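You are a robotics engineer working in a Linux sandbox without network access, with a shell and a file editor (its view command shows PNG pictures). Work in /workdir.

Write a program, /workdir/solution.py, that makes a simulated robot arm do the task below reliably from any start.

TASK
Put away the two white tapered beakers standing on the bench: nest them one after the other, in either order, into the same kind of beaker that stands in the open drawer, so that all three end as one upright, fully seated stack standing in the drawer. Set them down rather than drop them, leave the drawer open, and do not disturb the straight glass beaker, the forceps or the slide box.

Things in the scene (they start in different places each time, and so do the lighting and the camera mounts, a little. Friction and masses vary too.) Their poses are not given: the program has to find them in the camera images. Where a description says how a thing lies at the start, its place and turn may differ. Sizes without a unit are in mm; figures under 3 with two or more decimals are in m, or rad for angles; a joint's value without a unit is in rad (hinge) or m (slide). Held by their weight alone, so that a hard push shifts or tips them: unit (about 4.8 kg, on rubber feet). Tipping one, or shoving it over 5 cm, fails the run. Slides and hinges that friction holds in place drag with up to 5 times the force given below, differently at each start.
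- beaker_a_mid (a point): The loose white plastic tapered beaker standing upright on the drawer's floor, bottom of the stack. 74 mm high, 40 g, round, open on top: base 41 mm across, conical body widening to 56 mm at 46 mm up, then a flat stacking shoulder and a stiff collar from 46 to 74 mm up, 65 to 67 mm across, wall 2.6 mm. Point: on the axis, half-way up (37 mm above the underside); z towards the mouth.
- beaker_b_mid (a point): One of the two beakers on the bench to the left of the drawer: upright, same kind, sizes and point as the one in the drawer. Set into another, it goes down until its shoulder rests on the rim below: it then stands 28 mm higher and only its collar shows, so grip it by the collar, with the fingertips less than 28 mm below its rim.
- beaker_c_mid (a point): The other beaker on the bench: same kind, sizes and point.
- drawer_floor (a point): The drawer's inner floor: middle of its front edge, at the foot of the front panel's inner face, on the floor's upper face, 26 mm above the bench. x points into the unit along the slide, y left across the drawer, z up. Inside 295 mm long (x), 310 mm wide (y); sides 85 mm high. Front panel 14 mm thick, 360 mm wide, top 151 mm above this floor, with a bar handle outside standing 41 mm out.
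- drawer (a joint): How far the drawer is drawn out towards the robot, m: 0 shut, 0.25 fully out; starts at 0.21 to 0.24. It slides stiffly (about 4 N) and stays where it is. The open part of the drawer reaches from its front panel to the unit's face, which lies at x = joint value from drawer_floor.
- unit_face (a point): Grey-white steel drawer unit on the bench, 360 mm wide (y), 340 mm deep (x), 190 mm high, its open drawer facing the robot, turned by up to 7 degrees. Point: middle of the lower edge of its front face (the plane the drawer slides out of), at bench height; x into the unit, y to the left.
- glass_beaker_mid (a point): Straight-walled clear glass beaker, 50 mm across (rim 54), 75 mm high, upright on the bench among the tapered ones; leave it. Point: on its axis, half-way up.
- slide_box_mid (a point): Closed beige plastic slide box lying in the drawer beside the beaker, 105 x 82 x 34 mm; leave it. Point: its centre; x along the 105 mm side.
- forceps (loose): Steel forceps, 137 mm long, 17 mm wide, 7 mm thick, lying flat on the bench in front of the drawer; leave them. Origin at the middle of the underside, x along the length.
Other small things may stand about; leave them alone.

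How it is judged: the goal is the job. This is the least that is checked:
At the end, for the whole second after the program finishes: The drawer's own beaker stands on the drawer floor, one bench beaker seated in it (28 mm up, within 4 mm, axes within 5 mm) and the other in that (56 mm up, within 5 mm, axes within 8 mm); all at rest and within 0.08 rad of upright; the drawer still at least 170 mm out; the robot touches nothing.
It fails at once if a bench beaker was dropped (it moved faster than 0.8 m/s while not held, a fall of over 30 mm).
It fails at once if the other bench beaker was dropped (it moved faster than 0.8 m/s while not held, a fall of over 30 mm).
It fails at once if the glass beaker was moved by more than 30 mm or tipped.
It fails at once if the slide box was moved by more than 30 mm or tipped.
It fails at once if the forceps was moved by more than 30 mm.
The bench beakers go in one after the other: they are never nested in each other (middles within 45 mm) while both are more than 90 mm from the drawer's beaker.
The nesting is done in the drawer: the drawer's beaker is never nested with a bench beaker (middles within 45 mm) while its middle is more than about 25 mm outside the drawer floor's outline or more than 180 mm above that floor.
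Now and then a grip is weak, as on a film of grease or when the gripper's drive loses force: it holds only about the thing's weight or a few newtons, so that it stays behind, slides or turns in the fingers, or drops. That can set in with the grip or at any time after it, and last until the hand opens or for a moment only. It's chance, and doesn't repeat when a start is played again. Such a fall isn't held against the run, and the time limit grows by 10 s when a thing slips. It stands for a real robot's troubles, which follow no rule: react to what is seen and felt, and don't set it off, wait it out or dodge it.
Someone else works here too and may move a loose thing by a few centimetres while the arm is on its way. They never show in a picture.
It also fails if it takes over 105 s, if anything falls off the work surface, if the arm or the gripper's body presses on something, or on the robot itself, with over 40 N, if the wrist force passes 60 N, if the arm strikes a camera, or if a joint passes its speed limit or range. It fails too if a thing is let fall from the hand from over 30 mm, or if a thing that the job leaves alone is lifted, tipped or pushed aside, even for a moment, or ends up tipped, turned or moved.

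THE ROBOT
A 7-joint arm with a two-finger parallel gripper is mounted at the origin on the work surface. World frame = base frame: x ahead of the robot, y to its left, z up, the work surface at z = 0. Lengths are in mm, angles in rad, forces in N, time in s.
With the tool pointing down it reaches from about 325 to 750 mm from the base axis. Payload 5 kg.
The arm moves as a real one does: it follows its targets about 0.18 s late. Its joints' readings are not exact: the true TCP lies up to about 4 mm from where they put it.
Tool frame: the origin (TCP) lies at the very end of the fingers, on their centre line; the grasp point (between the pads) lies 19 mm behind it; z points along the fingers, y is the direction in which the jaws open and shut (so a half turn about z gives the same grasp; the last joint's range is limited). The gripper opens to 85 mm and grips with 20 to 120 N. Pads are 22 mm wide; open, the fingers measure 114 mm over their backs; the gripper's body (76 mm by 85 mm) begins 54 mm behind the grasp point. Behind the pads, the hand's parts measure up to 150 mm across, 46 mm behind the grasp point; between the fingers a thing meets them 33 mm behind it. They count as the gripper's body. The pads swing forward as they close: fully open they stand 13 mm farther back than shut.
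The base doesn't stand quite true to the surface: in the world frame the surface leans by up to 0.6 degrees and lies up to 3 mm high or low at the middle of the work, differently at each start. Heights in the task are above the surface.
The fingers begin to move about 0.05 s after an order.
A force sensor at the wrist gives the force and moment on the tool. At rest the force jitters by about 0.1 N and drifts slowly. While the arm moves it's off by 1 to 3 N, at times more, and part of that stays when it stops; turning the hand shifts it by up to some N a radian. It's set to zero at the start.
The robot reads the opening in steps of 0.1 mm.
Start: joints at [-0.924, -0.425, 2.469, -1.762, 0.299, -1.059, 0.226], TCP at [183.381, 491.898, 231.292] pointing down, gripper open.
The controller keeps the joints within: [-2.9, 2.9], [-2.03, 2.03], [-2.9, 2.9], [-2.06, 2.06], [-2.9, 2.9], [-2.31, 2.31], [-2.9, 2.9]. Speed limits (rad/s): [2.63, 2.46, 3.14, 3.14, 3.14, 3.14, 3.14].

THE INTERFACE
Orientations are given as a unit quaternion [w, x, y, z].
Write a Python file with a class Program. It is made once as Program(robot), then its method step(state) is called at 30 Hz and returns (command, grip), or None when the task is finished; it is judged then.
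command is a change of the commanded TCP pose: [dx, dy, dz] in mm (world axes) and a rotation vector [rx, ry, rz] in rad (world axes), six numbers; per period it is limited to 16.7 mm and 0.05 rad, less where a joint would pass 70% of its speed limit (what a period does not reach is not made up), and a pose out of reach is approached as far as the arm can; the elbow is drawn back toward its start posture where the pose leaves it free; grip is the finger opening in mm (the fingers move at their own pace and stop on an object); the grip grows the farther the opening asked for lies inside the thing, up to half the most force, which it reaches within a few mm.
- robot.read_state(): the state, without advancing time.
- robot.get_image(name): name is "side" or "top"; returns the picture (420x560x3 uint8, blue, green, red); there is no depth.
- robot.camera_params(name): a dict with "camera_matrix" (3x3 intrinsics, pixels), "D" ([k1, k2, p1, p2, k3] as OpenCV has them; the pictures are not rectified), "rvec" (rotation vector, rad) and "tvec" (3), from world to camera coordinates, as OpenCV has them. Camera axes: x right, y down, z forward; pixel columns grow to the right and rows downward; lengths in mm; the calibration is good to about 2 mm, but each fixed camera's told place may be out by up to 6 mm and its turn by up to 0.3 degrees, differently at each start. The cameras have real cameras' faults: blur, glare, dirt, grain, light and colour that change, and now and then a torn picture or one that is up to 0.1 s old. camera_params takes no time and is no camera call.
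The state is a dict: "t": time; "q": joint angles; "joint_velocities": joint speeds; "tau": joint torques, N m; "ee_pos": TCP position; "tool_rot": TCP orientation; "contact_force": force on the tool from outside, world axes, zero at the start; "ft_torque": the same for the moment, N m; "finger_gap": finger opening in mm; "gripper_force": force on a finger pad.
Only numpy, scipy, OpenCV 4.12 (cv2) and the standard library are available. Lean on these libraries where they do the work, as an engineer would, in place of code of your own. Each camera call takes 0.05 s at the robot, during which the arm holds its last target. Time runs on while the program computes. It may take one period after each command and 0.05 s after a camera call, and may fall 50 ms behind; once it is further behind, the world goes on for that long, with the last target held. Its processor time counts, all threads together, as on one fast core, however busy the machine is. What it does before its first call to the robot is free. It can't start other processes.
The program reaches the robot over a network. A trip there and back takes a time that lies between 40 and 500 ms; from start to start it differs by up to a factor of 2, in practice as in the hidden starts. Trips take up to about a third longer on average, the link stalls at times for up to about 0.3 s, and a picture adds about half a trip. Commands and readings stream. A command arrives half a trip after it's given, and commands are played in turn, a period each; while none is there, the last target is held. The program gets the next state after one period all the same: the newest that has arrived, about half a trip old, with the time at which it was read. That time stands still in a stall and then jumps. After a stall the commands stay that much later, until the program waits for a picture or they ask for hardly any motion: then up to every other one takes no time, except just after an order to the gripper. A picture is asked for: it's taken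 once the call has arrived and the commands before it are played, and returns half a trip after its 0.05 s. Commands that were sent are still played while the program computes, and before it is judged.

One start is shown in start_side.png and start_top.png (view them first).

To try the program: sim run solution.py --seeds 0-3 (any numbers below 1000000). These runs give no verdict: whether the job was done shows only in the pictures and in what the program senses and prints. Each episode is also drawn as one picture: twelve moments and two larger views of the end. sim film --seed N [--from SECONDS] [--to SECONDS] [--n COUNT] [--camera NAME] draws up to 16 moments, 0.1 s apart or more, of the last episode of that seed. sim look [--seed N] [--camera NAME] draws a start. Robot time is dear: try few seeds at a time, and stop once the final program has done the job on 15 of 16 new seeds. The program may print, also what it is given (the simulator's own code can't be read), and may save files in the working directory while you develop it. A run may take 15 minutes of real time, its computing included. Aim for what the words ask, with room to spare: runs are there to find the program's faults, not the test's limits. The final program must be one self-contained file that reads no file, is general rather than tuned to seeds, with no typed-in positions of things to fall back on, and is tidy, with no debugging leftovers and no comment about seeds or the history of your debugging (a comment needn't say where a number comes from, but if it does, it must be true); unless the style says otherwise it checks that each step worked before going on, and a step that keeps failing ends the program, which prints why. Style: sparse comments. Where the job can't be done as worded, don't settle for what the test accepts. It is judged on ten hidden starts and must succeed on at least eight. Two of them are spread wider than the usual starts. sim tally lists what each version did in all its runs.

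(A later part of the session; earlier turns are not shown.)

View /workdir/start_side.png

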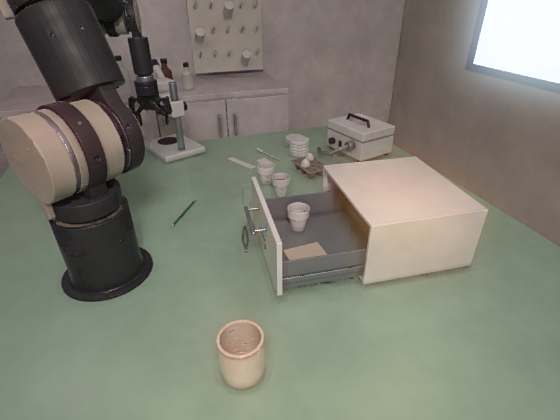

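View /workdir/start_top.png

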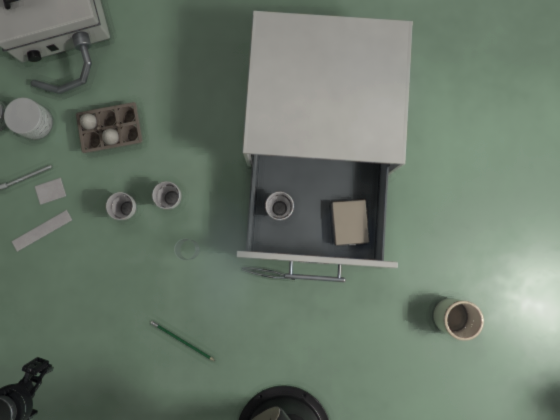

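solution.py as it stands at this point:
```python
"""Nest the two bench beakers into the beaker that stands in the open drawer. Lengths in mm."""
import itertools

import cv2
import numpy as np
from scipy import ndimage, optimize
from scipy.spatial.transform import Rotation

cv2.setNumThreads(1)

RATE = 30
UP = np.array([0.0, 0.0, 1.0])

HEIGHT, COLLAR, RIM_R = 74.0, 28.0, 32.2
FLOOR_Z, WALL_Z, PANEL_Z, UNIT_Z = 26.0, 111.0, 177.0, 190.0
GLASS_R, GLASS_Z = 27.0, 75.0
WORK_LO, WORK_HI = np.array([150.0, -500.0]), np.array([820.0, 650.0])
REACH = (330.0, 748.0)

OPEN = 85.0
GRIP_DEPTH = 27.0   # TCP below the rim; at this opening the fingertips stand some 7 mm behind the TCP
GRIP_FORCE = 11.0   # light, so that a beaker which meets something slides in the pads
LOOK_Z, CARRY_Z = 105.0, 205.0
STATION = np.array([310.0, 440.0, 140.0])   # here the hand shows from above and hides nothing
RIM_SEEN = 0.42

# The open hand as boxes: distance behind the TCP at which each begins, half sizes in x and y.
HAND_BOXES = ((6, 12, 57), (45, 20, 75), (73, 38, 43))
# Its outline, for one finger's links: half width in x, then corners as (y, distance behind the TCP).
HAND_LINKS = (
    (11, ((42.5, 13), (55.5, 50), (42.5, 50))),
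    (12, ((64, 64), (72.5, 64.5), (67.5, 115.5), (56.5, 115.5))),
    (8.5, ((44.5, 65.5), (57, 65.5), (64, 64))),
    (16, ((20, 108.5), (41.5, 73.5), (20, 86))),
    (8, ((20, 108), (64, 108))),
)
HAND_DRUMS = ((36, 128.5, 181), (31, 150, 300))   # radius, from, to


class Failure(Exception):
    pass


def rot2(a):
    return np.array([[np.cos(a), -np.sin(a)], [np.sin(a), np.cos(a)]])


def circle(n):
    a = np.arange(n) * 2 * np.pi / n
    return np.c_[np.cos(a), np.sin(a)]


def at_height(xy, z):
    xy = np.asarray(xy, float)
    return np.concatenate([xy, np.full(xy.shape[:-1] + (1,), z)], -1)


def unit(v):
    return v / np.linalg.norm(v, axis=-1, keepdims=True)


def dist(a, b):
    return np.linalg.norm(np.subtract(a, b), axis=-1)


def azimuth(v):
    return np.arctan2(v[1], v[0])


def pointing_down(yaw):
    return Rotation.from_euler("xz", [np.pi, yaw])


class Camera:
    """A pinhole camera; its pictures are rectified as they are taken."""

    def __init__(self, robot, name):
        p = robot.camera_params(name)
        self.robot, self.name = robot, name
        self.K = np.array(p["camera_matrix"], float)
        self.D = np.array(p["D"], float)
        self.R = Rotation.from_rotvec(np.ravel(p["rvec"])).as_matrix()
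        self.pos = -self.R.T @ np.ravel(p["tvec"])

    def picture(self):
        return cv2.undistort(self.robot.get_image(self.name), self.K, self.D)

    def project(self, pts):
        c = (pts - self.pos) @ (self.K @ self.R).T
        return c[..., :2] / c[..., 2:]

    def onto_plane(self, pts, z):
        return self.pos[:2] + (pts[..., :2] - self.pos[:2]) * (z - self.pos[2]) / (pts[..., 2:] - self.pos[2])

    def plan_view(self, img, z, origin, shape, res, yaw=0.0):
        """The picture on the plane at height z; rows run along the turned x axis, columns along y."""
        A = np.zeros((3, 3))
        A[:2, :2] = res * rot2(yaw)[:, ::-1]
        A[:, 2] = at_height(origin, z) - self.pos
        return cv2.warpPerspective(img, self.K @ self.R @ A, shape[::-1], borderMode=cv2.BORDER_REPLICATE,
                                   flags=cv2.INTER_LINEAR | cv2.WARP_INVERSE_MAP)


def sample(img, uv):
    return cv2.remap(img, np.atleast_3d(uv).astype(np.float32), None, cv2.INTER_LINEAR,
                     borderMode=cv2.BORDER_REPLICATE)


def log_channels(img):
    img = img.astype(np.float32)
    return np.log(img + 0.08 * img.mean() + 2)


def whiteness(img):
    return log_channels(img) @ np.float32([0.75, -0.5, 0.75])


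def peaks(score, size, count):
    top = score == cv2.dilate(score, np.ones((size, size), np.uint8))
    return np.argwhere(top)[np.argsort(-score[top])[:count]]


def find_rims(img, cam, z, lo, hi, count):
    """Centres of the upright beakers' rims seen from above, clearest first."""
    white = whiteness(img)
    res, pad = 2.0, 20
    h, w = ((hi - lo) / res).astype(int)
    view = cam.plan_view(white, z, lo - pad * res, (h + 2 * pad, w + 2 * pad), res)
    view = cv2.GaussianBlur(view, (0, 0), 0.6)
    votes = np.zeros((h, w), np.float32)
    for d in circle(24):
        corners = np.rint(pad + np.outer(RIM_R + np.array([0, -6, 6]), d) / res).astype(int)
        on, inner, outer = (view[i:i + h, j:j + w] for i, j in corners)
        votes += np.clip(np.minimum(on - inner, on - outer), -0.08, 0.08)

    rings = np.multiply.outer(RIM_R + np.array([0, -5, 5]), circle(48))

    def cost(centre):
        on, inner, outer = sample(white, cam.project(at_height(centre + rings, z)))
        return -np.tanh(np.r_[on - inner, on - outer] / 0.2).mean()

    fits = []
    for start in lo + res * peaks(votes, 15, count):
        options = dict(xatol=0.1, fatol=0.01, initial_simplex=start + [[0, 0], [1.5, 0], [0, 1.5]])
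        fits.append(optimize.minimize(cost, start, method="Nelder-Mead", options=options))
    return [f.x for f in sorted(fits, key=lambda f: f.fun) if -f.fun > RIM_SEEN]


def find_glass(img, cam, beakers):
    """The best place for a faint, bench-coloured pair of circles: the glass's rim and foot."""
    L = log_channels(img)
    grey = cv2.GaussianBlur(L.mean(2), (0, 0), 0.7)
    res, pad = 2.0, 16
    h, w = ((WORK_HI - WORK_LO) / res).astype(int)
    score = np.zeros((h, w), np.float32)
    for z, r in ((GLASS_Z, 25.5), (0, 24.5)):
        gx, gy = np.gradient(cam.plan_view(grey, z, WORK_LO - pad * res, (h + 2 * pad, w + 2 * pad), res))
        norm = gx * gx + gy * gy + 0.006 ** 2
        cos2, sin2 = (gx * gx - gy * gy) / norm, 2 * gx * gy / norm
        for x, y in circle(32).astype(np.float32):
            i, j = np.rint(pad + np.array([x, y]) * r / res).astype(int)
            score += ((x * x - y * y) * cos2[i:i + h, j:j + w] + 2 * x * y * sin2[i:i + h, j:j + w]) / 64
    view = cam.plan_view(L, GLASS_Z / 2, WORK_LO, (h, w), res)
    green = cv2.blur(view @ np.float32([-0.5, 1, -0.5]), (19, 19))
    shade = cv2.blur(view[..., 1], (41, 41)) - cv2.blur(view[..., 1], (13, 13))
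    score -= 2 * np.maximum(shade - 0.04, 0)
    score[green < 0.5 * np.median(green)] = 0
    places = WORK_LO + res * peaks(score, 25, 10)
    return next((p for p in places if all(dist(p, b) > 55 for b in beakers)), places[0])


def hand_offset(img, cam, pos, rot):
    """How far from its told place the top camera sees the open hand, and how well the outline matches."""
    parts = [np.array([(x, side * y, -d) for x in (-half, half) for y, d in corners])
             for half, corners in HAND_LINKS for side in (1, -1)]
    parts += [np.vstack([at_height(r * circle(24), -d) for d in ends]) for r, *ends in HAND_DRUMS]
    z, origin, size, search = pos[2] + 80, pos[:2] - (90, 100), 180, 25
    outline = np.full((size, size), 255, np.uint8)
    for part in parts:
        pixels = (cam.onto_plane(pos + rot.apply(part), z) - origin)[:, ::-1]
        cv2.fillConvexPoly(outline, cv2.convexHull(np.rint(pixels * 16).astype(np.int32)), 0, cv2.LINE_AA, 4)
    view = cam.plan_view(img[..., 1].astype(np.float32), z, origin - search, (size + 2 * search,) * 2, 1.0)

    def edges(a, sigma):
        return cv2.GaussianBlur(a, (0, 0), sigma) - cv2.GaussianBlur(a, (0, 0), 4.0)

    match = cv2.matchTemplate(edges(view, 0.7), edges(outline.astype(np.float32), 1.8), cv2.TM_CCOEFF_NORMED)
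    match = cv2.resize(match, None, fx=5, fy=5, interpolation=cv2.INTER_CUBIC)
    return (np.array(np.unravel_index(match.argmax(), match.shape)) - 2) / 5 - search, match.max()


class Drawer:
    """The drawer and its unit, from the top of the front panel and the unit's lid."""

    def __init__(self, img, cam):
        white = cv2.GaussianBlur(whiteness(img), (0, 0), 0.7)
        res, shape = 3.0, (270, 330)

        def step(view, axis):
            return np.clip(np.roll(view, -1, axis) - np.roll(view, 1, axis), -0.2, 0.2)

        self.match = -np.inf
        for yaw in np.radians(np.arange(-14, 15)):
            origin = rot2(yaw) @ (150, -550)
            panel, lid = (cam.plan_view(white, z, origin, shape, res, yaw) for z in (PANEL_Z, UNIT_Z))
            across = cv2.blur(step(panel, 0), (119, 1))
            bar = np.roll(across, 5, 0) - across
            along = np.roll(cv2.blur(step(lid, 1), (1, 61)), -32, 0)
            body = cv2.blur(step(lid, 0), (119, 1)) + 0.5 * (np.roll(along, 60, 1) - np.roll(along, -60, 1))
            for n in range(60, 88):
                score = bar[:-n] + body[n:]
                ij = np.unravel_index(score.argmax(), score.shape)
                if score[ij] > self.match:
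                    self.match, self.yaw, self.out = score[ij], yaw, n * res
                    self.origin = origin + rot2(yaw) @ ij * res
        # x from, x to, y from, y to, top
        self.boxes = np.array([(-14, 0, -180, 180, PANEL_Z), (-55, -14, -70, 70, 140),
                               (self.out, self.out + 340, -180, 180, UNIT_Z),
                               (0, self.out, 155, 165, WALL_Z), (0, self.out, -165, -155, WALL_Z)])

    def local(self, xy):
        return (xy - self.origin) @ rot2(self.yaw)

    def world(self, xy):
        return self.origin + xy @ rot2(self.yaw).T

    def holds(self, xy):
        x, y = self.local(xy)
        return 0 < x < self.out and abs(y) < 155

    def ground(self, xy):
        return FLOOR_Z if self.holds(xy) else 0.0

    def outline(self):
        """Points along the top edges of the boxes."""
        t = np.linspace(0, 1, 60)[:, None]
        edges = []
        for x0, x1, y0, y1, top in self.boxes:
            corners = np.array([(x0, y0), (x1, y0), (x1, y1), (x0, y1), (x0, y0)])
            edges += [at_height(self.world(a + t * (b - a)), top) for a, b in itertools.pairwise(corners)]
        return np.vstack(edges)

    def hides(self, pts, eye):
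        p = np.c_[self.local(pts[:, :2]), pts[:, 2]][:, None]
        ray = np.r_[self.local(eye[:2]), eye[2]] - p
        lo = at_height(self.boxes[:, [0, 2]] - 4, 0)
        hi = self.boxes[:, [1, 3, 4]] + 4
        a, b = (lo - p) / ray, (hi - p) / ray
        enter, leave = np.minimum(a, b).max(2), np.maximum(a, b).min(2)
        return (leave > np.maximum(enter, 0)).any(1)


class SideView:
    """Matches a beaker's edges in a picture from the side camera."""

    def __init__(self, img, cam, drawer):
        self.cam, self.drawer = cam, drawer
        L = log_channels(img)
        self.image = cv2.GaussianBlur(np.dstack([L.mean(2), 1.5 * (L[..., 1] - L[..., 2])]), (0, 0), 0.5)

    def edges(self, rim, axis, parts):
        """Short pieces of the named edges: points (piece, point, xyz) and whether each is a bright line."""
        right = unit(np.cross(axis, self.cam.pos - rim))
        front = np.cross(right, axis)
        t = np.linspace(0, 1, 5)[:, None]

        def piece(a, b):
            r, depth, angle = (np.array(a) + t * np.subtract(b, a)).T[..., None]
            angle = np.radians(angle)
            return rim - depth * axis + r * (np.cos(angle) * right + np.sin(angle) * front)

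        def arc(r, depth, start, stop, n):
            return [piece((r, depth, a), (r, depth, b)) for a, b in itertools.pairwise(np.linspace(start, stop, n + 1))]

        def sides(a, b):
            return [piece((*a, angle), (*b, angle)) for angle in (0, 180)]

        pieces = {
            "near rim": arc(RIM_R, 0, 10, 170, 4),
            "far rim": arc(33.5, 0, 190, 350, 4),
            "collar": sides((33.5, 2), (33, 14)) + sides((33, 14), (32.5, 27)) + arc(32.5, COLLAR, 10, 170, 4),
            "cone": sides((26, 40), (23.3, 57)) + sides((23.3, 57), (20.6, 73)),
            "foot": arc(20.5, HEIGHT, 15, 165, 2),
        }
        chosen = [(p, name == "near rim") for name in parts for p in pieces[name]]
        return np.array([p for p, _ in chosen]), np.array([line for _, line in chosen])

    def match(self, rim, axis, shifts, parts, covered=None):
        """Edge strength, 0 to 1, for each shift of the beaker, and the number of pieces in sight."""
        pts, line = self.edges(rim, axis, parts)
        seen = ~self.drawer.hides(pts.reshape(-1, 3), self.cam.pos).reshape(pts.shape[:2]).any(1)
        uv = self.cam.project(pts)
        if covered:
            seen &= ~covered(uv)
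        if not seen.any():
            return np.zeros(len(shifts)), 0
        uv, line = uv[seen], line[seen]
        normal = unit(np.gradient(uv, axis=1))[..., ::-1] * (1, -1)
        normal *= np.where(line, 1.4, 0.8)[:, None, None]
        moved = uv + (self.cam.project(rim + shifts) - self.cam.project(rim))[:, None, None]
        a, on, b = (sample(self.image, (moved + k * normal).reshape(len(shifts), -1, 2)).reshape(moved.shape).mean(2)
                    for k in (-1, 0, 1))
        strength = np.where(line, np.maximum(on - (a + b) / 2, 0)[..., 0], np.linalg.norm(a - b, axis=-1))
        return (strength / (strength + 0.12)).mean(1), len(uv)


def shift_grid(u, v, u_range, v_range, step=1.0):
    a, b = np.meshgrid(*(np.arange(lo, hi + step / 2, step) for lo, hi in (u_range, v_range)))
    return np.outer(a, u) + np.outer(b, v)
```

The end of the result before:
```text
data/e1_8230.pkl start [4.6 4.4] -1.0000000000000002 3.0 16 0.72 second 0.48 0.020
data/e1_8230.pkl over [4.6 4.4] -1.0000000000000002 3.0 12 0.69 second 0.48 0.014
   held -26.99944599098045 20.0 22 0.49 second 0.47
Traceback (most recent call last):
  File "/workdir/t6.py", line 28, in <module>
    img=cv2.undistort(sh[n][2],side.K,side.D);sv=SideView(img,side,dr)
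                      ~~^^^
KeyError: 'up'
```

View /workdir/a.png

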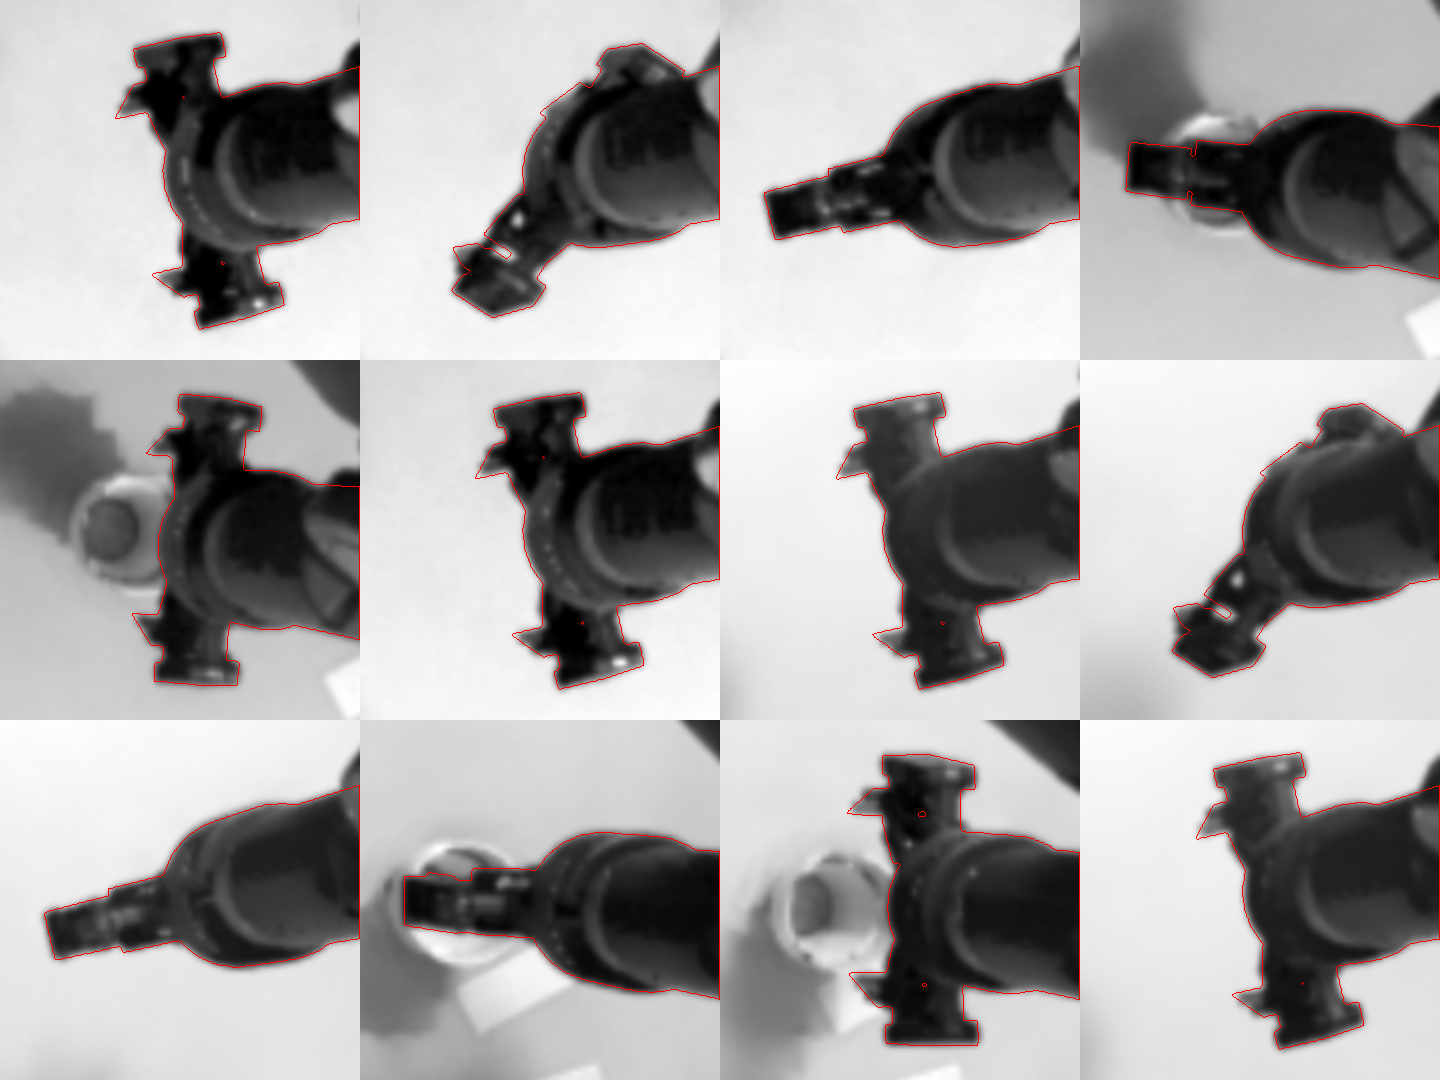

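```bash
cd /workdir; sed -i 's/e\[12\]/e2/' t6.py; python3 t6.py
```

View /workdir/a.png

```text
data/e2_17723.pkl start [-0.4 -2.4] 0.0 -4.0 16 0.68 second 0.44 0.022
data/e2_17723.pkl over [-0.4 -2.4] 0.0 -5.0 12 0.67 second 0.49 0.015
   held 0.8940307032198318 -4.0 22 0.59 second 0.55
data/e2_17723.pkl up [-0.4 -2.4] 1.0000000000000002 -5.0 16 0.72 second 0.52 0.020
data/e2_30435.pkl start [-5.4  9.2] 2.9999999999999996 -9.0 6 0.54 second 0.51 0.007
data/e2_30435.pkl over [-5.4  9.2] 1.9999999999999998 3.0 3 0.69 second 0.60 0.004
   held 4.244626801406164 -4.0 22 0.59 second 0.52
data/e2_30435.pkl up [-5.4  9.2] 5.999999999999999 -5.0 9 0.61 second 0.58 0.010
data/e2_3102.pkl start [5.4 2.6] 0.9999999999999999 3.0 16 0.54 second 0.37 0.017
data/e2_3102.pkl over [5.4 2.6] 0.9999999999999999 4.0 12 0.53 second 0.33 0.013
   held -22.059780384669253 20.0 22 0.44 second 0.43
data/e2_3102.pkl up [5.4 2.6] 0.0 -20.0 16 0.40 second 0.37 0.016
```

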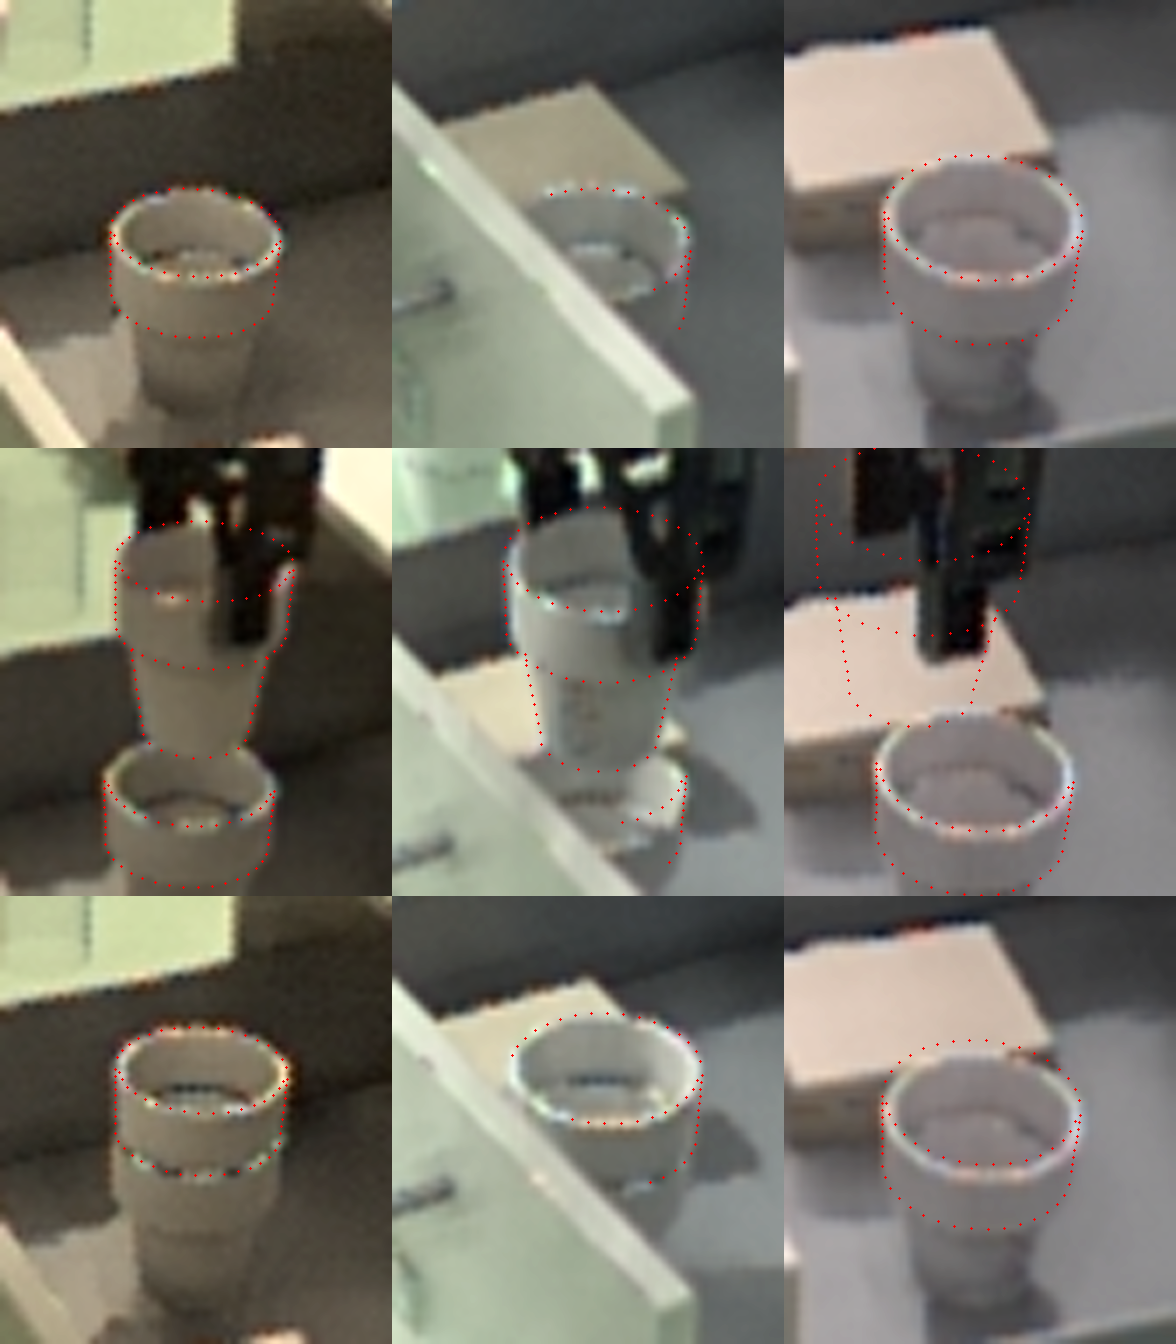

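```bash
cd /workdir; python3 - <<'E'
s=open('solution.py').read()
s=s[:s.index('class SideView')]
s=s.replace('''class Failure(Exception):
    pass
''','''class Retry(Exception):
    """A step did not work; the scene is looked at afresh and the beaker tried again."""


class Failure(Exception):
    """The job cannot go on."""
''')
s+='''class SideView:
    """Matches a beaker's edges in a picture from the side camera."""

    def __init__(self, cam, drawer):
        self.cam, self.drawer = cam, drawer
        L = log_channels(cam.picture())
        self.image = cv2.GaussianBlur(np.dstack([L.mean(2), 1.5 * (L[..., 1] - L[..., 2])]), (0, 0), 0.5)

    def edges(self, rim, axis, parts):
        """Short pieces of the named edges as (piece, point, xyz), and which of them are bright lines."""
        right = unit(np.cross(axis, self.cam.pos - rim))
        front = np.cross(right, axis)

        def piece(a, b):
            r, depth, angle = np.linspace(a, b, 5).T[..., None]
            return rim - depth * axis + r * (np.cos(np.radians(angle)) * right + np.sin(np.radians(angle)) * front)

        def arc(r, depth, start, stop, n):
            angles = np.linspace(start, stop, n + 1)
            return [piece((r, depth, a), (r, depth, b)) for a, b in itertools.pairwise(angles)]

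        def sides(*profile):
            return [piece((*a, angle), (*b, angle)) for a, b in itertools.pairwise(profile) for angle in (0, 180)]

        pieces = {
            "near rim": arc(RIM_R, 0, -30, 210, 8),
            "far rim": arc(RIM_R, 0, 210, 330, 4),
            "collar": sides((33.5, 2), (33, 14), (32.5, 27)) + arc(32.5, COLLAR, 10, 170, 4),
            "cone": sides((26.5, 38), (24.5, 50), (22.5, 62), (20.6, 73)) + arc(20.5, HEIGHT, 15, 165, 3),
        }
        return (np.array([p for name in parts for p in pieces[name]]),
                np.array(["rim" in name for name in parts for _ in pieces[name]]))

    def contrast(self, uv, normal, line):
        a, on, b = (sample(self.image, (uv + k * normal).reshape(len(uv), -1, 2)).reshape(uv.shape).mean(2)
                    for k in (-1, 0, 1))
        return np.where(line[:, None], np.maximum(on - (a + b) / 2, 0) * (1, 0), a - b)

    def match(self, rim, axis, shifts, parts, finger=None, before=None):
        """Edge strength, 0 to 1, for each shift of the beaker, and the number of pieces in sight.

        Pieces behind the finger are left out, and edges already in the view `before` do not count.
        """
        pts, line = self.edges(rim, axis, parts)
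        seen = ~self.drawer.hides(pts.reshape(-1, 3), self.cam.pos).reshape(pts.shape[:2]).any(1)
        if finger is not None:
            off = pts.mean(1) - finger
            seen &= (abs(off @ unit(np.cross(UP, self.cam.pos - rim))) > 16) | (off[:, 2] < -15)
        if not seen.any():
            return np.zeros(len(shifts)), 0
        uv, line = self.cam.project(pts[seen]), line[seen]
        normal = unit(np.gradient(uv, axis=1))[..., ::-1] * (1, -1) * np.where(line, 1.4, 0.8)[:, None, None]
        moved = uv + (self.cam.project(rim + shifts) - self.cam.project(rim))[:, None, None]
        moved, normal = moved.astype(np.float32), normal.astype(np.float32)
        contrast = self.contrast(moved, normal, line)
        strength = np.linalg.norm(contrast, axis=-1)
        if before:
            strength = np.minimum(strength, dist(contrast, before.contrast(moved, normal, line)))
        return (strength / (strength + 0.12)).mean(1), len(uv)

    def standing(self, rim, span, parts):
        """Shift, across the view and up, to the upright beaker near rim; None unless it is clear."""
        shifts = shift_grid(unit(np.cross(UP, self.cam.pos - rim)), (-span, span), (-span, span))
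        score, pieces = self.match(rim, UP, shifts, parts)
        best = shifts[score.argmax()]
        clear = pieces >= 9 and score.max() > 0.3 and score.max() > score[dist(shifts, best) > 6].max() + 0.06
        return best if clear else None

    def held(self, rim, yaw, before):
        """Rim centre and axis of the beaker between the pads, where it can shift, sink and swing."""
        across, jaws = at_height(rot2(yaw).T, 0)
        finger = rim - 20 * UP + 38 * jaws * np.sign(jaws @ (self.cam.pos - rim))
        shifts = shift_grid(across, (-11, 11), (-22, 8))
        fits = []
        for tilt in np.radians(np.arange(-15, 16, 3)):
            axis = np.cos(tilt) * UP + np.sin(tilt) * across
            score, _ = self.match(rim, axis, shifts, ("near rim", "collar", "cone"), finger, before)
            score -= 0.15 * abs(tilt) + 0.001 * np.linalg.norm(shifts, axis=1)
            fits.append((score.max(), rim + shifts[score.argmax()], axis))
        score, rim, axis = max(fits, key=lambda f: f[0])
        return (rim, axis) if score > 0.28 else None


def shift_grid(across, across_range, up_range):
    a, b = np.meshgrid(*(np.arange(lo, hi + 1) for lo, hi in (across_range, up_range)))
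    return np.outer(a, across) + np.outer(b, UP)


def hand_clearance(obstacles, pos, yaw):
    """Least level distance from the open hand to the obstacles' top edges."""
    local = abs((obstacles[:, :2] - pos[:2]) @ rot2(yaw))
    gaps = [np.linalg.norm(np.maximum(local[obstacles[:, 2] + 8 > pos[2] + behind] - half, 0), axis=1)
            for behind, *half in HAND_BOXES]
    return np.concatenate(gaps).min(initial=200.0)


def best_yaw(obstacles, pos, preferred, enough):
    """The turn of the hand that leaves enough room, nearest to the preferred one, and that room."""
    yaws = azimuth(pos) + np.radians(np.arange(-90, 91, 5))
    room = np.array([hand_clearance(obstacles, pos, yaw) for yaw in yaws])
    best = np.argmax(np.minimum(room, enough) - 3 * abs(yaws - preferred))
    return yaws[best], room[best]


def carry_route(start, goal, tall, avoid):
    """A via point round the tall edges that keeps off the things to avoid, and the height to carry at."""
    vias = (start + goal) / 2 + 35.0 * (np.indices((15, 15)).reshape(2, -1).T - 7)
    paths = np.concatenate([np.linspace(start, vias, 25), np.linspace(vias, goal, 25)])
    tree = spatial.KDTree(tall)
    needed = min(52, tree.query([start, goal])[0].min() - 3)
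    blocked = tree.query(paths, distance_upper_bound=needed)[0].min(0) < needed
    radius = np.linalg.norm(paths, axis=-1)
    cost = dist(start, vias) + dist(vias, goal)
    cost += 1e5 * ((radius.min(0) < REACH[0]) | (radius.max(0) > REACH[1])) + 600 * blocked
    for thing in avoid:
        cost += 8 * np.maximum(75 - dist(paths, thing).min(0), 0)
    best = cost.argmin()
    return vias[best], CARRY_Z + 60 * blocked[best]


class Arm:
    """Keeps the commanded pose. Its motions are generators that yield one command a period."""

    def __init__(self, state):
        self.state = state
        self.grip = OPEN
        self.holding = False
        self.grip_time = 0.0
        self.adopt_pose()

    def adopt_pose(self):
        self.pos = np.array(self.state["ee_pos"], float)
        self.rot = self.measured_rot()
        ahead = azimuth(self.pos)
        self.yaw = ahead + azimuth(self.rot.apply((1, 0, 0))[:2] @ rot2(ahead))

    def measured_rot(self):
        return Rotation.from_quat(np.roll(self.state["tool_rot"], -1))

    def force(self):
        return np.array(self.state["contact_force"])

    def send(self, pos, yaw):
        turn = (pointing_down(yaw) * self.rot.inv()).as_rotvec()
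        turn *= min(1, 0.045 / (np.linalg.norm(turn) + 1e-9))
        command = np.r_[pos - self.pos, turn]
        self.pos, self.yaw, self.rot = np.array(pos), yaw, Rotation.from_rotvec(turn) * self.rot
        yield command
        if self.holding:
            self.keep_grip()

    def keep_grip(self):
        if self.state["finger_gap"] < 62.5:
            self.holding = False
            raise Retry("there is no beaker between the fingers")
        force = self.state["gripper_force"]
        answered = self.state["t"] > self.grip_time + 0.6
        if force < 0.7 * GRIP_FORCE and answered:
            self.grip = max(self.grip - (1.2 if force < 1 else 0.4), 61.5)
            self.grip_time = self.state["t"]

    def wait(self, seconds, until=lambda: False):
        for _ in range(round(seconds * RATE)):
            if until():
                return True
            yield from self.send(self.pos, self.yaw)
        return until()

    def glide(self, points, yaw, speed):
        """Through the points with rounded corners, turning to yaw on the longest level leg."""
        points = np.vstack([self.pos, points])
        legs = np.diff(points, axis=0)
        times = np.linalg.norm(legs, axis=1) / speed + 1e-3
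        turning = np.linalg.norm(legs[:, :2], axis=1).argmax()
        times[turning] = max(times[turning], abs(yaw - self.yaw) / 1.1)
        knots = np.r_[0, np.cumsum(times)]
        poses = np.c_[points, np.where(np.arange(len(points)) > turning, yaw, self.yaw)]
        t = np.arange(-5, knots[-1] * RATE + 7) / RATE
        path = np.array([np.interp(t, knots, column) for column in poses.T]).T
        for pose in ndimage.uniform_filter1d(path, 11, axis=0, mode="nearest"):
            yield from self.send(pose[:3], pose[3])

    def arrived(self):
        turn = (self.measured_rot() * self.rot.inv()).magnitude()
        return dist(self.state["ee_pos"], self.pos) < 1.2 and turn < 0.01

    def move(self, *points, yaw=None, speed=280.0, limit=20.0):
        """Move and come to rest; whatever the controller left out is made up."""
        yaw = self.yaw if yaw is None else yaw
        rest = self.force()

        def bumped():
            return dist(self.force(), rest) > limit

        for _ in range(3):
            for command in self.glide(points, yaw, speed):
                yield command
                if bumped():
                    break
            yield from self.wait(1.5, lambda: self.arrived() or bumped())
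            if bumped():
                touched = np.array(self.state["ee_pos"])
                yield from self.glide([touched + 10 * UP], self.yaw, 300.0)
                raise Retry("the hand met something")
            if self.arrived():
                return
            self.adopt_pose()
            points = points[-1:]
        raise Retry("the arm does not reach %s" % np.round(points[-1]))

    def close(self):
        """Close on the collar in small steps, up to the light grip."""
        self.grip = 66.4
        yield from self.wait(2.0, lambda: self.state["finger_gap"] < 68)
        self.holding, self.grip_time = True, self.state["t"] - 0.35
        if not (yield from self.wait(4.0, lambda: self.state["gripper_force"] > 0.7 * GRIP_FORCE)):
            raise Retry("the grip is weak")

    def open(self):
        self.holding, self.grip = False, OPEN
        if not (yield from self.wait(3.0, lambda: self.state["finger_gap"] > OPEN - 3)):
            raise Failure("the fingers do not open")

    def touch_down(self, expected, overrun):
        """Lower until the load is taken up; returns the height of the touch, or None if there is none.

        Near the expected height the target leads the measured pose by little, which bounds the force
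        whatever the delay of the link.
        """
        rest = self.force()[2]
        sag = self.state["ee_pos"][2] - self.pos[2]
        while self.force()[2] - rest < 3.0:
            z = self.state["ee_pos"][2] - sag
            if z < expected - overrun:
                return None
            rest += np.clip(self.force()[2] - rest, -0.02, 0.02)
            goal = max(z - 18, expected + 6) if z > expected + 8 else z - 1.5
            yield from self.send(self.pos - UP * np.clip(self.pos[2] - goal, 0, 1.3), self.yaw)
        z = self.state["ee_pos"][2] - sag
        yield from self.send(at_height(self.pos[:2], min(z + 0.3, self.pos[2] + 16)), self.yaw)
        return z


class Program:
    def __init__(self, robot):
        self.top, self.side = Camera(robot, "top"), Camera(robot, "side")
        self.arm = self.drawer = self.glass = self.stack = self.side_before = None
        self.loose = []
        self.level = 1
        self.side_shift = None
        self.script = self.run()

    def step(self, state):
        self.arm = self.arm or Arm(state)
        self.arm.state = state
        command = next(self.script, None)
        return None if command is None else (command, self.arm.grip)

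    def run(self):
        try:
            yield from self.calibrate()
            self.survey_start()
            yield from self.put_away()
            print("Done: the three beakers stand nested in the drawer.")
        except (Failure, Retry) as why:
            print("Stopped: %s." % why)

    def put_away(self):
        setbacks = 0
        while True:
            try:
                while self.level < 3:
                    yield from self.pick()
                    yield from self.nest()
                yield from self.check_result()
                return
            except Retry as why:
                setbacks += 1
                print("%.1f s: %s" % (self.arm.state["t"], why))
                yield from self.recover()
                if setbacks > 4:
                    raise Failure("too many setbacks, the last: %s" % why)

    def calibrate(self):
        """Correct the top camera's place by where it sees the hand, turned two ways."""
        offsets = []
        facing = azimuth(self.top.pos - STATION) + np.pi
        for yaw in (facing, facing - 0.8) * 3:
            yield from self.arm.move(STATION, yaw=yaw)
            offset, match = hand_offset(self.top.picture(), self.top, self.arm.pos, self.arm.rot)
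            if match > 0.45:
                agreeing = [o for o in offsets if dist(o, offset) < 4]
                if agreeing:
                    self.top.pos[:2] -= 0.7 * offset + 0.3 * agreeing[-1]
                    return
                offsets.append(offset)
        raise Failure("the top camera does not find the hand")

    def stack_rim(self, level=None):
        return at_height(self.stack, FLOOR_Z + HEIGHT + COLLAR * ((level or self.level) - 1))

    def loose_rim(self, xy):
        return at_height(xy, self.drawer.ground(xy) + HEIGHT)

    def standing_beakers(self, img):
        """The beakers that stand singly on the bench and in the drawer."""
        middle = self.drawer.world(np.array([self.drawer.out / 2, 0]))
        bench = find_rims(img, self.top, HEIGHT, WORK_LO, WORK_HI, 6)
        inside = find_rims(img, self.top, FLOOR_Z + HEIGHT, middle - 190, middle + 190, 4)
        return [p for p in bench if not self.drawer.holds(p)], [p for p in inside if self.drawer.holds(p)]

    def survey_start(self):
        for _ in range(4):
            img = self.top.picture()
            self.drawer = Drawer(img, self.top)
            bench, inside = self.standing_beakers(img)
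            if self.drawer.match > 0.5 and len(bench) >= 2 and inside:
                self.loose, self.stack = bench[:2], inside[0]
                self.glass = find_glass(img, self.top, self.loose)
                return
        raise Failure("the drawer and the three beakers were not all found")

    def locate(self, img, rim):
        """The beaker last seen at rim, or None. If it has moved, a second picture must agree."""
        last = rim[:2]
        others = [p for p in self.loose + [self.stack] if dist(p, last) > 1]
        for _ in range(3):
            found = find_rims(img, self.top, rim[2], rim[:2] - 70, rim[:2] + 70, 3)
            found = [p for p in found if all(dist(p, o) > 30 for o in others)]
            if found:
                if dist(found[0], last) < 2:
                    return found[0]
                last = found[0]
            img = self.top.picture()
        return None

    def obstacles(self, but=None):
        rims = [(self.loose_rim(p), 34) for p in self.loose] + [(self.stack_rim(), 34)]
        rims.append((at_height(self.glass, GLASS_Z), GLASS_R + 3))
        rings = [rim + at_height(r * circle(24), 0) for rim, r in rims if but is None or dist(rim[:2], but) > 1]
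        return np.vstack([self.drawer.outline(), *rings])

    def travel(self, goal, yaw):
        """Take the empty hand to goal: straight if that is free, else over the top of everything."""
        start, obstacles = self.arm.pos, self.obstacles()
        poses = np.linspace(np.r_[start, self.arm.yaw], np.r_[goal, yaw], 20)
        points = [goal]
        if min(hand_clearance(obstacles, p[:3], p[3]) for p in poses) < 18:
            points = [at_height(p[:2], max(p[2], CARRY_Z + 10)) for p in (start, goal)] + points
        yield from self.arm.move(*points, yaw=yaw)

    def aside(self, xy, distance):
        """A place to the left of xy from which the arm does not hide it from the top camera."""
        wrist = self.top.onto_plane(at_height(xy + (0, distance + 50), 0), 550)
        beside = rot2(distance / np.linalg.norm(xy)) @ xy
        beside[1] = max(beside[1], wrist[1])
        return beside * min(1, (REACH[1] - 15) / np.linalg.norm(beside))

    def plan_grasp(self, xy):
        pos = self.loose_rim(xy) - GRIP_DEPTH * UP
        return (pos, *best_yaw(self.obstacles(but=xy), pos, azimuth(xy) - 0.3, 30))

    def refresh_stack(self, img):
        found = self.locate(img, self.stack_rim())
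        if found is not None:
            self.stack = found
        return found is not None

    def pick(self):
        """Look at the beaker from close by, as it may have been moved, and grip its collar."""
        self.loose.sort(key=lambda p: (-min(self.plan_grasp(p)[2], 15), dist(p, self.stack)))
        for distance in (80, 160, None):
            rim = self.loose_rim(self.loose[0])
            yaw = self.plan_grasp(self.loose[0])[1]
            view = STATION if distance is None else at_height(self.aside(rim[:2], distance), LOOK_Z)
            if hand_clearance(self.obstacles(), view, yaw) < 18:
                view = at_height(view[:2], CARRY_Z + 10)
            yield from self.travel(view, yaw)
            img = self.top.picture()
            found = self.locate(img, rim)
            if found is not None and self.refresh_stack(img):
                self.loose[0] = found
                break
        else:
            raise Retry("a beaker is not where it was")
        self.loose[1:] = [p if (q := self.locate(img, self.loose_rim(p))) is None else q for p in self.loose[1:]]
        self.glass = self.refresh_glass(img)
        self.side_before = SideView(self.side, self.drawer)
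        self.side_shift = self.side_before.standing(self.stack_rim(), 18, ("near rim", "far rim", "collar"))

        pos, yaw, room = self.plan_grasp(self.loose[0])
        if room < 3:
            raise Retry("there is no room for the hand round the beaker")
        yield from self.travel(pos + (GRIP_DEPTH + 15) * UP, yaw)
        yield from self.arm.move(pos, speed=70.0, limit=7.0)
        yield from self.arm.close()

    def refresh_glass(self, img):
        found = find_glass(img, self.top, self.loose, self.glass - 60, self.glass + 60)
        return self.glass if found is None else found

    def carry(self, goal, yaw):
        start = self.arm.pos
        edges = self.drawer.outline()
        tall = edges[edges[:, 2] > WALL_Z, :2]
        via, z = carry_route(start[:2], goal[:2], tall, [self.glass] + self.loose[1:])
        points = [at_height(p, z) for p in (start[:2], via, goal[:2])]
        yield from self.arm.move(*points, goal, yaw=yaw, speed=230.0)

    def place_yaw(self):
        """Jaws towards the side camera where there is room, so that it sees across them."""
        seat = self.stack_rim(self.level + 1) - GRIP_DEPTH * UP
        preferred = azimuth(seat - self.side.pos) - np.pi / 2
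        yaw, room = best_yaw(self.drawer.outline(), seat, preferred, 18)
        if room < 3:
            raise Retry("there is no room for the hand round the stack")
        return yaw

    def hover(self):
        return self.stack_rim() + (HEIGHT - GRIP_DEPTH + 30) * UP

    def look_over_stack(self):
        """Whether the side camera sees the stack where it was, and the held beaker's pose if it is clear."""
        view = SideView(self.side, self.drawer)
        if self.side_shift is None:
            return False, None
        shift = view.standing(self.stack_rim() + self.side_shift, 12, ("near rim", "collar"))
        if shift is None or np.linalg.norm(shift) > 3:
            return False, None
        held = view.held(self.arm.pos + GRIP_DEPTH * UP + self.side_shift, self.arm.yaw, self.side_before)
        return True, held and (held[0] - self.side_shift, held[1])

    def nest(self):
        arm = self.arm
        yaw = self.place_yaw()
        if self.side_shift is None:
            yield from self.carry(self.stack_view(), yaw)
            in_place, held = False, None
        else:
            yield from self.carry(self.hover(), yaw)
            in_place, held = self.look_over_stack()
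        if not in_place:
            if dist(arm.pos, self.stack_view()) > 1:
                yield from self.carry(self.stack_view(), yaw)
            if not self.refresh_stack(self.top.picture()):
                raise Retry("the stack is not to be seen")
            yield from self.carry(self.hover(), self.place_yaw())

        seat = self.stack_rim(self.level + 1)[2] - GRIP_DEPTH
        if held:
            rim, axis = held
            across = at_height(rot2(arm.yaw)[:, 0], 0)
            cone = rim - 0.75 * HEIGHT * axis
            sunk = arm.pos[2] + GRIP_DEPTH - rim[2]
            seat += sunk if sunk > 5 else 0
            yield from arm.move(arm.pos + across * ((self.stack_rim() - cone) @ across), speed=60.0)
        touch = yield from arm.touch_down(seat, 12 + max(0, seat - self.stack_rim(self.level + 1)[2] + GRIP_DEPTH))
        if touch is None or touch > self.stack_rim(self.level + 1)[2] - GRIP_DEPTH + 26:
            yield from arm.move(self.hover(), speed=100.0, limit=60.0)
            raise Retry("the beaker did not seat")
        yield from arm.wait(0.2)
        yield from arm.open()
        self.loose.pop(0)
        self.level += 1
        yield from arm.glide([at_height(arm.pos[:2], CARRY_Z + 10)], arm.yaw, 200.0)

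    def stack_view(self):
        x = np.clip(self.drawer.local(self.stack)[0], 70, self.drawer.out - 70)
        y = self.drawer.local(self.aside(self.stack, 90))[1]
        return at_height(self.drawer.world(np.array([x, y])), CARRY_Z)

    def check_result(self):
        yield from self.travel(at_height(self.aside(self.stack, 200), CARRY_Z + 20), self.arm.yaw)
        if not self.refresh_stack(self.top.picture()):
            raise Retry("the stack is not to be seen")
        SideView(self.side, self.drawer)

    def recover(self):
        if self.arm.holding:
            raise Failure("still holding")
        yield from self.arm.open()
        yield from self.arm.glide([at_height(self.arm.pos[:2], max(self.arm.pos[2], CARRY_Z + 10))], self.arm.yaw, 200.0)
        yield from self.travel(STATION + 40 * UP, azimuth(STATION))
        img = self.top.picture()
        SideView(self.side, self.drawer)
        bench, inside = self.standing_beakers(img)
        self.loose = bench + [p for p in inside if dist(p, self.stack) > 50]
        if len(self.loose) < 3 - self.level:
            raise Failure("a beaker is missing")
        self.loose = self.loose[:3 - self.level]
'''
s=s.replace("from scipy import ndimage, optimize","from scipy import ndimage, optimize, spatial")
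a=s.index('def find_glass');b=s.index('def hand_offset')
g=s[a:b].replace('beakers):','beakers, lo, hi):').replace('WORK_LO','lo').replace('WORK_HI','hi')
g=g[:g.index('    places =')]+'''    for ij in peaks(score, 25, 10):
        if score[tuple(ij)] > 0.3 and all(dist(lo + res * ij, b) > 55 for b in beakers):
            return lo + res * ij
    return None


'''
s=s[:a]+g+s[b:]
s=s.replace("find_glass(img, self.top, self.loose)\n                return","find_glass(img, self.top, self.loose, WORK_LO, WORK_HI)\n                if self.glass is not None:\n                    return")
open('solution.py','w').write(s)
E
cat > dbg_tail.py <<'E'

import pickle as _pk, os as _os
_P=Program
_EV=[]
def _r(x):
    if isinstance(x,(tuple,list)): return [_r(a) for a in x]
    if isinstance(x,np.ndarray): return np.round(x,2).tolist()
    if isinstance(x,(float,np.floating)): return round(float(x),2)
    return x
def _trace(cls,name,gen=False,extra=None):
    f=getattr(cls,name)
    def show(s,r): print('  %.1f'%_ME.arm.state['t'],name,_r(r),_r(extra(s)) if extra else '')
    if gen:
        def w(s,*a,**k):
            r=yield from f(s,*a,**k); show(s,r); return r
    else:
        def w(s,*a,**k):
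            r=f(s,*a,**k); show(s,r); return r
    setattr(cls,name,w)
_trace(Arm,'close',True,lambda s:(s.pos,s.yaw,s.grip,s.state['finger_gap'],s.state['gripper_force']))
_trace(Arm,'touch_down',True,lambda s:(s.pos,s.yaw,s.state['gripper_force'],s.state['q'][0]))
_trace(Program,'calibrate',True,lambda s:s.top.pos-Camera(s.top.robot,'top').pos)
_trace(Program,'survey_start',False,lambda s:(s.loose,s.stack,s.glass,s.drawer.origin,s.drawer.yaw))
_trace(Program,'look_over_stack',False,lambda s:(s.arm.pos,s.side_shift))
_pic=Camera.picture
def _picture(s):
    im=_pic(s); m=_ME
    _EV.append(dict(cam=s.name,img=im,t=m.arm.state['t'],pos=m.arm.pos.copy(),yaw=m.arm.yaw,hold=m.arm.holding,level=m.level,stack=m.stack,loose=list(m.loose),shift=getattr(m,'side_shift',None),campos=s.pos.copy()))
    return im
Camera.picture=_picture
class Program(_P):
    def __init__(s,r):
        global _ME; _ME=s; s._log=[]; s._p={n:r.camera_params(n) for n in('top','side')}; super().__init__(r)
    def step(s,st):
        c=super().step(st); s._log.append((st,s.arm.pos.copy(),s.arm.grip))
        if c is None:
            n='data/r_%d.pkl'%abs(s._p['top']['tvec'][0]*1000); print(n)
            _pk.dump(dict(ev=_EV,log=s._log,p=s._p,drawer=s.drawer.__dict__ if s.drawer else None),open(n,'wb'))
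        return c
E
cat > dr.sh <<'E'
cat solution.py dbg_tail.py $2 > dbg.py; sim run dbg.py --seeds $1
E
sh dr.sh 1-3
```

```text
seed 1: ran (49.07 s, 0.16 s of it while the program computed)
  peaks (forces smoothed over 0.04 s; joint_speed as a share of its limit): {'wrist_N': 19.31, 'joint_speed': 0.41}
  printed:
      3.3 calibrate None [6.08, -9.9, 0.0]
      3.3 survey_start None [[[490.52, 503.33], [622.09, 120.77]], [533.44, -219.09], [432.0, 188.0], [465.66, -211.48], 0.1]
      11.0 close None [[621.12, 121.79, 47.0], -0.07, 65.2, 65.29, 7.73]
      19.8 touch_down 101.96 [[533.54, -218.5, 102.26], -0.13, 8.17, -2.76]
      29.5 close None [[490.51, 502.81, 47.0], 0.54, 65.2, 65.52, 9.12]
      34.1 look_over_stack [False, None] [[536.79, -215.01, 205.0], [1.79, -0.88, -7.0]]
      43.2 touch_down 130.03 [[536.91, -215.0, 130.33], -0.38, 12.19, -2.73]
    Done: the three beakers stand nested in the drawer.
    data/r_30435.pkl
seed 2: ran (15.6 s, 0.1 s of it while the program computed)
  peaks (forces smoothed over 0.04 s; joint_speed as a share of its limit): {'wrist_N': 18.31, 'joint_speed': 0.41}; upsets: ['beaker_b was moved 19 mm at 6.3 s']
  printed:
      3.8 calibrate None [-5.16, -3.26, 0.0]
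      3.8 survey_start None [[[597.41, 370.5], [660.18, 219.67]], [529.15, -286.9], [434.0, 240.0], [425.95, -223.75], -0.1]
      13.4 close None [[660.25, 219.44, 47.0], 0.06, 66.4, 66.92, 21.52]
    13.9 s: the hand met something
    Stopped: still holding.
    data/r_3102.pkl
seed 3: ran (43.38 s, 0.33 s of it while the program computed)
  peaks (forces smoothed over 0.04 s; joint_speed as a share of its limit): {'wrist_N': 27.9, 'joint_speed': 0.41}; upsets: ['beaker_b was moved 25 mm at 5.1 s']
  printed:
      3.4 calibrate None [0.9, 2.1, 0.0]
      3.4 survey_start None [[[462.55, 400.51], [535.01, 182.03]], [549.28, -91.53], [610.0, 234.0], [416.47, -137.75], 0.02]
      12.4 close None [[522.62, 203.08, 47.0], 0.11, 65.6, 65.99, 10.37]
      15.3 look_over_stack [True, [[548.37, -91.11, 207.0], [0.0, 0.0, 1.0]]] [[549.28, -91.53, 177.0], [0.0, -0.0, -5.0]]
      20.9 touch_down 101.2 [[550.19, -91.94, 101.5], -0.43, 13.99, -2.49]
      29.2 close None [[462.86, 400.22, 47.0], 0.45, 66.4, 67.51, 9.42]
      32.9 look_over_stack [True, [[549.87, -90.04, 234.0], [0.0, 0.0, 1.0]]] [[550.78, -90.45, 205.0], [0.0, -0.0, -6.0]]
      37.9 touch_down 129.77 [[551.69, -90.87, 130.07], -0.42, 23.06, -2.47]
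    Done: the three beakers stand nested in the drawer.
    data/r_17723.pkl
seed 1 drawn, picture: /workdir/pics/film_11_1.png
seed 2 drawn, picture: /workdir/pics/film_11_2.png
seed 3 drawn, picture: /workdir/pics/film_11_3.png
3 run
```

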